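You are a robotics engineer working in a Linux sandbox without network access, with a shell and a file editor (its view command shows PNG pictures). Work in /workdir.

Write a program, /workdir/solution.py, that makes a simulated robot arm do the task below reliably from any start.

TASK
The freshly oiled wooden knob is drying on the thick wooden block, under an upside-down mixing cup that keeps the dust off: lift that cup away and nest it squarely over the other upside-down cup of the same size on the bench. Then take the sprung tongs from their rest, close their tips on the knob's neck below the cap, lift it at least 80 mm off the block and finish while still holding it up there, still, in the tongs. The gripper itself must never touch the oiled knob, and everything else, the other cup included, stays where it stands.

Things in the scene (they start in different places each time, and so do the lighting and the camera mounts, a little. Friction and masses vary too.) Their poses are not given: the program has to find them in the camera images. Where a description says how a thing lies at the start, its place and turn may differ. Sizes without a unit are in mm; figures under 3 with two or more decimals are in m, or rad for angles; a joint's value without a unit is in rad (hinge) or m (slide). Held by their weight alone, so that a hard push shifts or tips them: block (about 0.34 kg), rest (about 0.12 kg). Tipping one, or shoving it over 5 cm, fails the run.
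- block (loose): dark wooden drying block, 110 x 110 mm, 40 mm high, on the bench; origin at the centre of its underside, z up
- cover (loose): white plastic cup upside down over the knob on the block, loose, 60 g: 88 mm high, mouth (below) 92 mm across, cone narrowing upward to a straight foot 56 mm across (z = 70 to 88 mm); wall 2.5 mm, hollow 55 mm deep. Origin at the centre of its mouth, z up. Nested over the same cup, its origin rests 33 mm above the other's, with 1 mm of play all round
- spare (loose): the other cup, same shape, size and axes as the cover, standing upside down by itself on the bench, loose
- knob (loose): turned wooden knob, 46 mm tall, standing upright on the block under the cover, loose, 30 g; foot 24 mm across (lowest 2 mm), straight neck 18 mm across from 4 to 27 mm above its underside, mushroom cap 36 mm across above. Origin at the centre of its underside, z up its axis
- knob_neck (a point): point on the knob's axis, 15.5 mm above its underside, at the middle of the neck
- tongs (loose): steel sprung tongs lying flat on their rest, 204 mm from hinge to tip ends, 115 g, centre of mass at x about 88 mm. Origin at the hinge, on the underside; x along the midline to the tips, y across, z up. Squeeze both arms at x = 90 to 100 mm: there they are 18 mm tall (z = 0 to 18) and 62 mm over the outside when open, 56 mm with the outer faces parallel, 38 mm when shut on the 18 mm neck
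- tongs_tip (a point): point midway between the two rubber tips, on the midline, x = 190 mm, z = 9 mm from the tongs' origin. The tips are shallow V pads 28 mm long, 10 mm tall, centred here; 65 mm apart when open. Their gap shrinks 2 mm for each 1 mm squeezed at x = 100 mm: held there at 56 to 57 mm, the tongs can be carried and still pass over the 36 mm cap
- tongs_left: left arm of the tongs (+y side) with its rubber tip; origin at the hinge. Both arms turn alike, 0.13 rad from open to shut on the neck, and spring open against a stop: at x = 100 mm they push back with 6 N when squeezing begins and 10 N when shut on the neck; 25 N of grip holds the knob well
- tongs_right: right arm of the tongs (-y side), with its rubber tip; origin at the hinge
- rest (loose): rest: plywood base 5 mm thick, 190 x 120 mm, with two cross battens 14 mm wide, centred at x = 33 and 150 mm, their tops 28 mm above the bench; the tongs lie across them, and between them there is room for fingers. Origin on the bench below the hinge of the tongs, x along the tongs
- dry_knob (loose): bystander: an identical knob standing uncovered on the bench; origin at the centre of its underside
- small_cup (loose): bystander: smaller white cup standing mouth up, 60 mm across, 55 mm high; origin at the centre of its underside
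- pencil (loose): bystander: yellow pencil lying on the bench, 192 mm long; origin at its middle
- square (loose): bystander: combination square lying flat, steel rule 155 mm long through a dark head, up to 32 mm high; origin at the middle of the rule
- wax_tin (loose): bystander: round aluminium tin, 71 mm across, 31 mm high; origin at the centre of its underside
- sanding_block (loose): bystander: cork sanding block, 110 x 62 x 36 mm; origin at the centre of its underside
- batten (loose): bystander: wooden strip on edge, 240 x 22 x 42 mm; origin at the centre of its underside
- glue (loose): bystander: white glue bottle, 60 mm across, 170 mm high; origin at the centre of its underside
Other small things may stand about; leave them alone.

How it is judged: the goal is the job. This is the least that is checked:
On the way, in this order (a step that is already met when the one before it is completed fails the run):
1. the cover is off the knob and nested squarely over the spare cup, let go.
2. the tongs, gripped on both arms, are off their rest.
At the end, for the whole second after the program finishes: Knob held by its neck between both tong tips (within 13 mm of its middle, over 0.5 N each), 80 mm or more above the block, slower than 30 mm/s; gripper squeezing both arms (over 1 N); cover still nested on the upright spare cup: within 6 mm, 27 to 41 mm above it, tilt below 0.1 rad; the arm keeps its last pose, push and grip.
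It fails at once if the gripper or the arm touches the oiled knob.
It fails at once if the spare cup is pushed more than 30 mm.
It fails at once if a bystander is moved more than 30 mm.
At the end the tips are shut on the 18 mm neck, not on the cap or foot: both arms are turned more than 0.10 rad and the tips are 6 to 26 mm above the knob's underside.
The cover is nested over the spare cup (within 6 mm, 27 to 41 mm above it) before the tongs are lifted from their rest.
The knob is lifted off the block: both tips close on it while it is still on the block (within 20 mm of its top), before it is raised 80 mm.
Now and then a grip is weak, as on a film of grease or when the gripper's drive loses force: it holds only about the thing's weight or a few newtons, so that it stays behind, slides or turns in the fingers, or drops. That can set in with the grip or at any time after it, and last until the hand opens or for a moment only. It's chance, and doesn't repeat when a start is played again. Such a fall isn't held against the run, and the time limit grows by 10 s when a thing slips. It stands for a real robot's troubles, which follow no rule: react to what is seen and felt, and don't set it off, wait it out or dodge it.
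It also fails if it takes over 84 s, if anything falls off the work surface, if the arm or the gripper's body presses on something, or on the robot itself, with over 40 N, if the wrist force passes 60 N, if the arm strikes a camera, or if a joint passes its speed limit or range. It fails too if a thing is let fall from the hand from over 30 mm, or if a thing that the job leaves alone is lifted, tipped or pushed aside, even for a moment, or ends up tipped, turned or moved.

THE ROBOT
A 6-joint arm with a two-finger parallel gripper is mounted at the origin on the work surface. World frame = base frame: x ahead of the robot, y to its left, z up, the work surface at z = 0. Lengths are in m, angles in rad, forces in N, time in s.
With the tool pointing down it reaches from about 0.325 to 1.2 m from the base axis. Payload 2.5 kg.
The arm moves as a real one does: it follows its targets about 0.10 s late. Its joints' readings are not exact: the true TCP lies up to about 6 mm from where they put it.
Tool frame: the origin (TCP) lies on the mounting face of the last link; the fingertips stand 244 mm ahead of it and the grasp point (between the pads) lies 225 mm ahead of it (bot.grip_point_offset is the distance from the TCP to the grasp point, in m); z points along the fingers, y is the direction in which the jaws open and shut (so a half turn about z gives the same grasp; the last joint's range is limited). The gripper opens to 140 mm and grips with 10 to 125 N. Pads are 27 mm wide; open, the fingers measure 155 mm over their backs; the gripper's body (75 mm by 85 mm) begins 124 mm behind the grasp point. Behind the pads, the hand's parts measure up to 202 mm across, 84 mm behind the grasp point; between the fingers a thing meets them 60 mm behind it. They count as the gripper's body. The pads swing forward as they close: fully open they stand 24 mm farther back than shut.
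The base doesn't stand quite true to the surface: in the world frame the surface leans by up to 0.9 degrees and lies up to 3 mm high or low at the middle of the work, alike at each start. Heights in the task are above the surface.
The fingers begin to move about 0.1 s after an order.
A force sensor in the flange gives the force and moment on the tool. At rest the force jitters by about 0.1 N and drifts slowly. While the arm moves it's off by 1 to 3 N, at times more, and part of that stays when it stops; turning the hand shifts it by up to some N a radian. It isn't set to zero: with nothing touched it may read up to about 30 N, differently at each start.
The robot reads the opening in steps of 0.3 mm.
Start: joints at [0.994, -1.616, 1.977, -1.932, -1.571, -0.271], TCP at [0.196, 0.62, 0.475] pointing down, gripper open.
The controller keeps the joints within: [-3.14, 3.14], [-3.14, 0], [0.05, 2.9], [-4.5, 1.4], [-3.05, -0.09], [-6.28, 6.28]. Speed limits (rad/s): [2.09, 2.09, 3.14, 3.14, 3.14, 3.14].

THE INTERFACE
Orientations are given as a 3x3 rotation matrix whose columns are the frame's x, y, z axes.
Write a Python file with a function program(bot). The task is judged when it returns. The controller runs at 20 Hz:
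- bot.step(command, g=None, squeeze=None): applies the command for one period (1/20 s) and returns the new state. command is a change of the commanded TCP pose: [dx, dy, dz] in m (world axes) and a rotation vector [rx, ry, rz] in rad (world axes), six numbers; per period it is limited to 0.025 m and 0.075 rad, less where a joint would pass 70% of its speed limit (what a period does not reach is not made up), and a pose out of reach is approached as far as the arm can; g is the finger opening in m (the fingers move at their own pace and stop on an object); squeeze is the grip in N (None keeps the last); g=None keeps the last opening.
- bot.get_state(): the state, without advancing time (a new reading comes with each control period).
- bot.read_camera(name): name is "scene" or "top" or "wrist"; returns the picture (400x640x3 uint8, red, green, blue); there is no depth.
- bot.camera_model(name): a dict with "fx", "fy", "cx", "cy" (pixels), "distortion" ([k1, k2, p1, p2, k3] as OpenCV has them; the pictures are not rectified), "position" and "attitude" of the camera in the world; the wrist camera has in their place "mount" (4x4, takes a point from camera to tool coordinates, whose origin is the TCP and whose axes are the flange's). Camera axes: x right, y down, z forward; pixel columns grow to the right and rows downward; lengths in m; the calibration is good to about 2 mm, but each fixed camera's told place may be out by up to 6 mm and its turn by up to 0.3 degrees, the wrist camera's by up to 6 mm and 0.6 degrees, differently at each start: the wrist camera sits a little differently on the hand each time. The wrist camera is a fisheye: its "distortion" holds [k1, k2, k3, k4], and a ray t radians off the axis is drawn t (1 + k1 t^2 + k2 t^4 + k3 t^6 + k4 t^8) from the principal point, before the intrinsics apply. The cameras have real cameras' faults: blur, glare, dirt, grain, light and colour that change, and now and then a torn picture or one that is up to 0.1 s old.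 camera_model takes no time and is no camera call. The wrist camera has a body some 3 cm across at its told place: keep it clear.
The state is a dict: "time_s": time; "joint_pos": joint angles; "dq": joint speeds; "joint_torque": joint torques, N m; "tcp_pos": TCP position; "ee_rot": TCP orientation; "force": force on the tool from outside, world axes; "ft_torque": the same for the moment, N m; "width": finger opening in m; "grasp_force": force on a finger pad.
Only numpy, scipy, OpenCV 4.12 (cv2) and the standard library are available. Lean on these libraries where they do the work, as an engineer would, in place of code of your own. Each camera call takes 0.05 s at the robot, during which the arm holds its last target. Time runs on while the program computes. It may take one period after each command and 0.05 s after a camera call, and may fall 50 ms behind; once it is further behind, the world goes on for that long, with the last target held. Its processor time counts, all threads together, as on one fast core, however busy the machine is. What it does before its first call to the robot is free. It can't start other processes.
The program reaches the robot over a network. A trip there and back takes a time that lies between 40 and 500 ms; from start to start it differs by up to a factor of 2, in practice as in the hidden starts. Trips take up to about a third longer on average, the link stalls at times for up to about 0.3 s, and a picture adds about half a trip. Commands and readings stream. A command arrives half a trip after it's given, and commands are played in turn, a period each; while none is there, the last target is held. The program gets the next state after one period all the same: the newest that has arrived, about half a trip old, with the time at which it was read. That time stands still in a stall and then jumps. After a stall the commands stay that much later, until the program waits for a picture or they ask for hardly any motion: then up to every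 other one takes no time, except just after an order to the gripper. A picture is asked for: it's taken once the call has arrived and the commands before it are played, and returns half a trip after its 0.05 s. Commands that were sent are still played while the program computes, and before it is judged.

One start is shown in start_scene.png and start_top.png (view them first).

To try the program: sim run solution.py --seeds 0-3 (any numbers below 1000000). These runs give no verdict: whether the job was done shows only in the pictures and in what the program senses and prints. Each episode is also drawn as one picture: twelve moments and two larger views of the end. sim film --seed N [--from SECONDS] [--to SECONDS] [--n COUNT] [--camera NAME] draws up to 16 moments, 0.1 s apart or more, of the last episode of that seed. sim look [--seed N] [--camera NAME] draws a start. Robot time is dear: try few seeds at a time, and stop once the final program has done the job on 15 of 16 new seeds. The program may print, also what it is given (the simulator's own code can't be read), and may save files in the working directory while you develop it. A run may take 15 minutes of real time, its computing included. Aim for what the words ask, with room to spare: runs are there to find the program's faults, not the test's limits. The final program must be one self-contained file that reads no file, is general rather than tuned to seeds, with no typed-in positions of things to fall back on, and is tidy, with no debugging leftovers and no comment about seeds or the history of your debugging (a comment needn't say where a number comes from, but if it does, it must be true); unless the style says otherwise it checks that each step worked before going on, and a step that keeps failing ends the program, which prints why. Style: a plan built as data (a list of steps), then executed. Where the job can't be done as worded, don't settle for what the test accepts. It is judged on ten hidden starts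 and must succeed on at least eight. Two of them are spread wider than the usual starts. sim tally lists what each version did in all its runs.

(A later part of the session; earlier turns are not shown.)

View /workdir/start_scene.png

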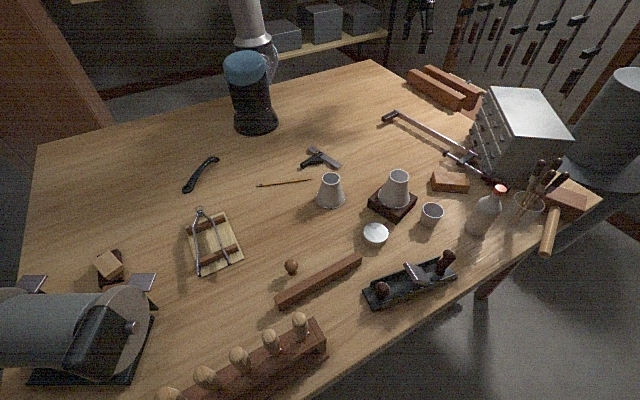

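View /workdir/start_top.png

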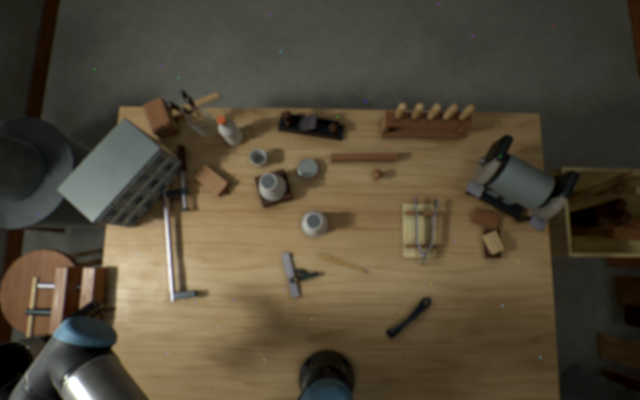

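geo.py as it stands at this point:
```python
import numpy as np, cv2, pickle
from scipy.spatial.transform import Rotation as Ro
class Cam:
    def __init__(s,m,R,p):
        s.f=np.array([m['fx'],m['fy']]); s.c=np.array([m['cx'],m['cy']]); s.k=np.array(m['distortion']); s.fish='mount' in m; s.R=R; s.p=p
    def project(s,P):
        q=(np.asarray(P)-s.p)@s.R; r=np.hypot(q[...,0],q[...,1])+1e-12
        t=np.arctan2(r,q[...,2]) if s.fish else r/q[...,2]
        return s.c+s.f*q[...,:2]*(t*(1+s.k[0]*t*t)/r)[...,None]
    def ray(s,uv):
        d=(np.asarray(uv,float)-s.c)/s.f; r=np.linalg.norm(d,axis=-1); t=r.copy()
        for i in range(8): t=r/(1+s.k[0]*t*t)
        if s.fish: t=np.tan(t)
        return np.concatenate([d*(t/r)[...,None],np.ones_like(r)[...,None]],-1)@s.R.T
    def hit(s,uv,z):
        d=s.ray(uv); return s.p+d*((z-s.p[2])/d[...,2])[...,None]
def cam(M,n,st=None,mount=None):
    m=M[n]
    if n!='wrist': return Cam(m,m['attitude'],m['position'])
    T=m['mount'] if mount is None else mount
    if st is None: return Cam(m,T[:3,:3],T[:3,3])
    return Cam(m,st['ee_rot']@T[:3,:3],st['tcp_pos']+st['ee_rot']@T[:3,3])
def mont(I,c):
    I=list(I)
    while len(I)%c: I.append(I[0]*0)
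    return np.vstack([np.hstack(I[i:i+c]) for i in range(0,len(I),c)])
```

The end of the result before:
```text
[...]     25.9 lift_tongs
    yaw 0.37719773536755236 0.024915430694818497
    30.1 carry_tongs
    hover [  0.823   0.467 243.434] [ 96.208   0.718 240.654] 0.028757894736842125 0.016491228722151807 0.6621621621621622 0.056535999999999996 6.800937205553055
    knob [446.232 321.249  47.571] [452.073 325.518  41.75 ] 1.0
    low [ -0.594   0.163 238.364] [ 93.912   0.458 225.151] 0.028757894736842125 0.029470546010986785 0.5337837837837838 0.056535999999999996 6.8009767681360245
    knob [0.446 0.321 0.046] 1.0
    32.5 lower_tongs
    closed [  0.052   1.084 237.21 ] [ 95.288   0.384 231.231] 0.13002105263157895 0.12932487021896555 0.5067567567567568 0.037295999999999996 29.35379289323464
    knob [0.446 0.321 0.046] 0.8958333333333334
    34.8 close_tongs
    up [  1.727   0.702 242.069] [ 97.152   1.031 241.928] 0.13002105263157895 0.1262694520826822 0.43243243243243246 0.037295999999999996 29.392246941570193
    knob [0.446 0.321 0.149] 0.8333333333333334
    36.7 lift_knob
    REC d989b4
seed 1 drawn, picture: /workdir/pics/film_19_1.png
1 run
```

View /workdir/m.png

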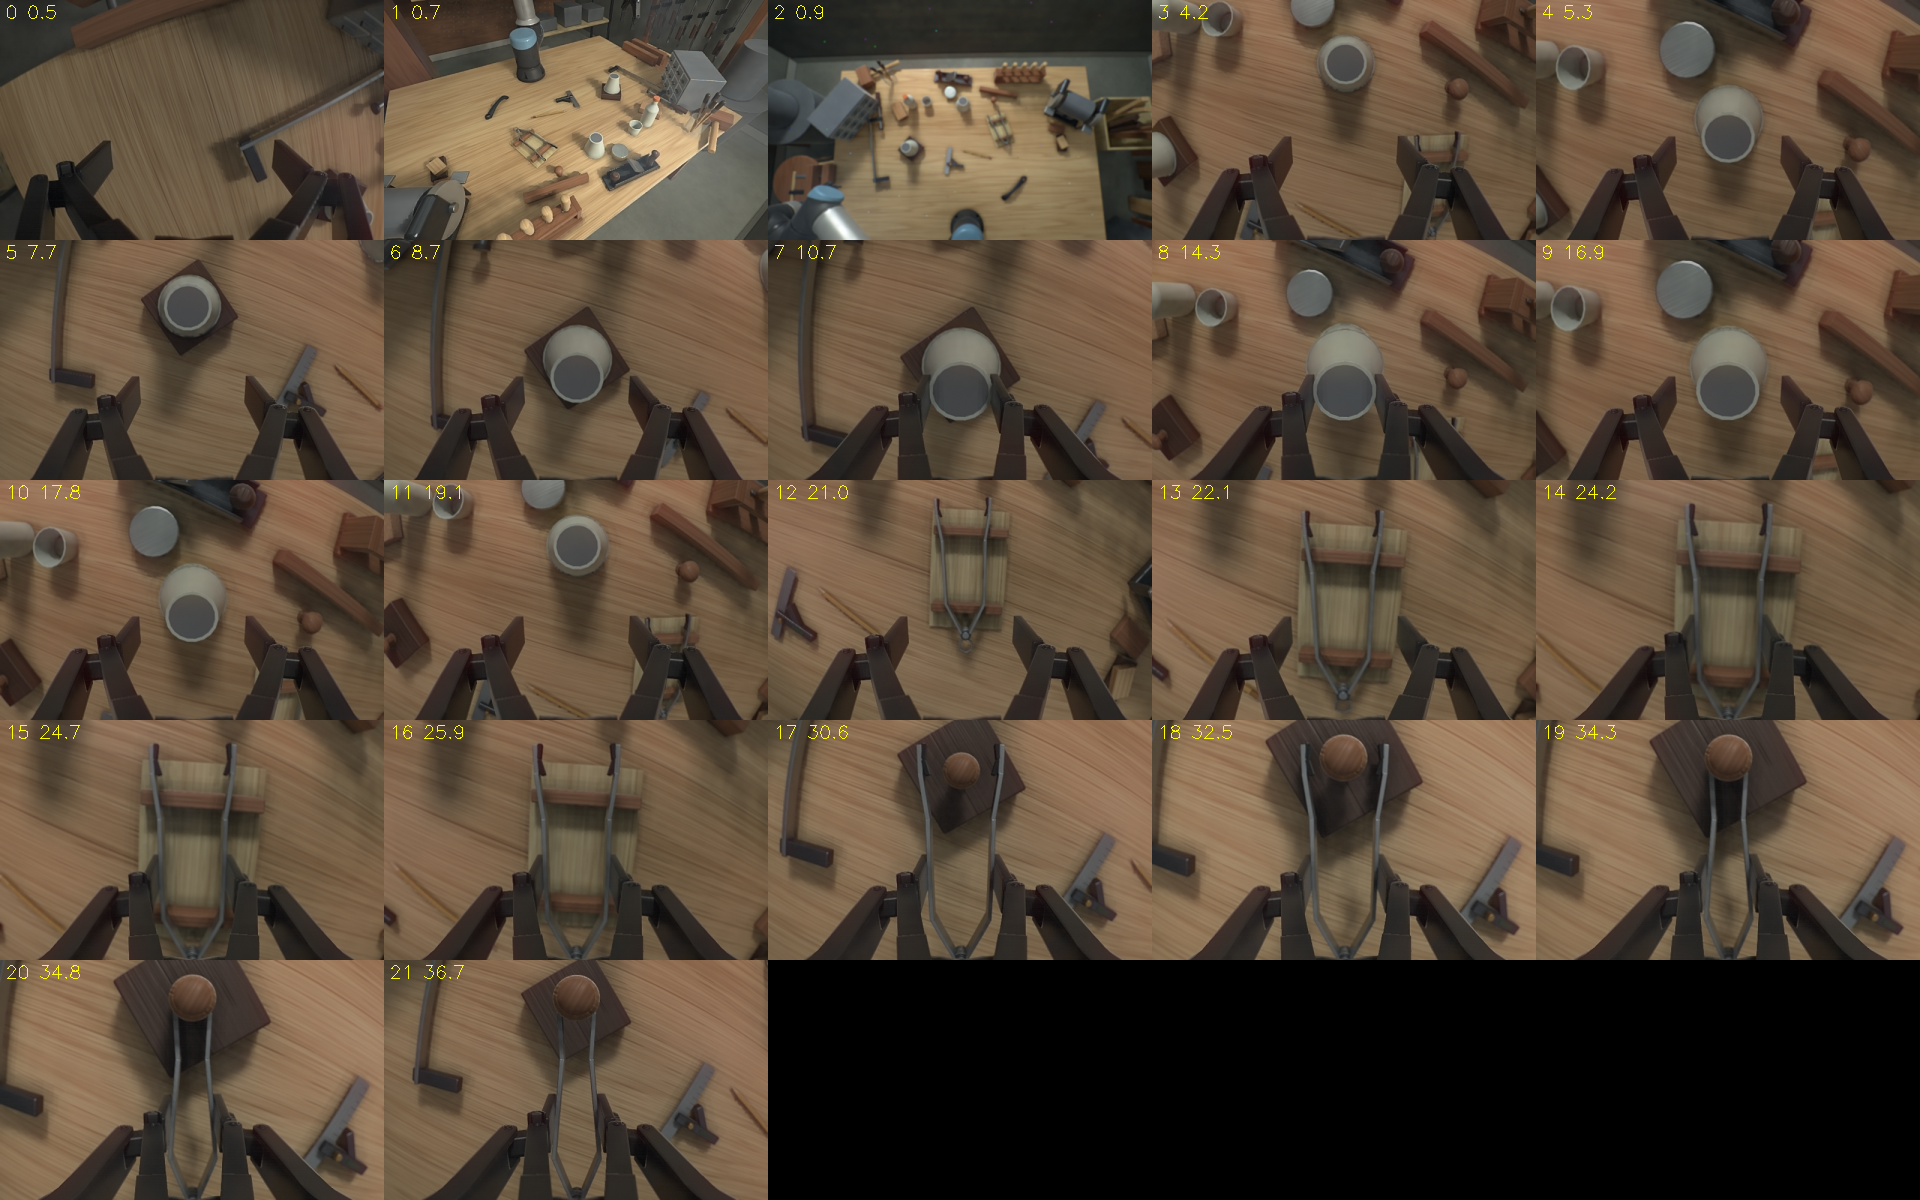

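```bash
cd /workdir; cat > lib.py <<'E'
exec(open('p_head.py').read()+open('p_vis.py').read())
import pickle,time
from geo import mont
np.set_printoptions(precision=2,suppress=True,linewidth=170)
def load(s):
    D=pickle.load(open(f'd/r{s}.pkl','rb')); M=D['M']['wrist']; T=fit_mount(D['shots'][0][1],M,.14)[0]
    V=[]
    for n,im,st in D['shots']:
        t=pose(st['tcp_pos'],st['ee_rot']); m=D['M'][n]
        v=View(im,M,t@T,t) if n=='wrist' else View(im,m,pose(m['position'],m['attitude'])); v.st=st; V.append(v)
    return D,V
def draw(v,edges,box,k=4,ch=None):
    x0,y0,x1,y1=box
    im=v.image[...,::-1] if ch is None else np.dstack([cv2.normalize(getattr(v,ch),None,0,255,cv2.NORM_MINMAX).astype('u1')]*3)
    o=cv2.resize(im[y0:y1,x0:x1],None,fx=k,fy=k,interpolation=cv2.INTER_CUBIC)
    if ch is None: o=cv2.convertScaleAbs(o,alpha=1.4)
    for e in edges:
        for u in v.project(e.points): cv2.circle(o,tuple(np.int32((u-(x0,y0)+.5)*k)),1,(0,0,255),-1)
    return o
E
cat > t7.py <<'E'
from lib import *
D,V=load(1)
o=[]
for i,ch in ((16,None),(16,'pale'),(18,'pale'),(21,None),(21,'pale')):
    v=V[i]; P=v.tool@pose([-.095,0,.2384],DOWN)
    P,c,s=fit_tongs([v],P,[.005,.001,.003,.005,.02,.01],.029 if i<19 else .13,.003)
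    o.append(draw(v,[tongs_outline(c)._replace(points=transform(P,tongs_outline(c).points))],(235,10,395,400),2.5,ch))
cv2.imwrite('m.png',np.hstack(o))
o=[]
for i,p in ((3,(.717,.0093,.0055)),(4,(.717,.0093,.0055)),(6,(.452,.3255,.0417))):
    P=pose(p); u=np.int32(V[i].project(np.array(p)+[0,0,.04]))
    for ch in (None,'pale'): o.append(draw(V[i],[placed(P,e) for e in (CUP_DISC_EDGE,CUP_FOOT_EDGE,CUP_MOUTH_EDGE)],(u[0]-75,u[1]-75,u[0]+75,u[1]+75),4,ch))
cv2.imwrite('m2.png',mont(o[::2]+o[1::2],3))
E
python3 t7.py
```

View /workdir/m.png

View /workdir/m2.png

View /workdir/pics/film_19_1.png

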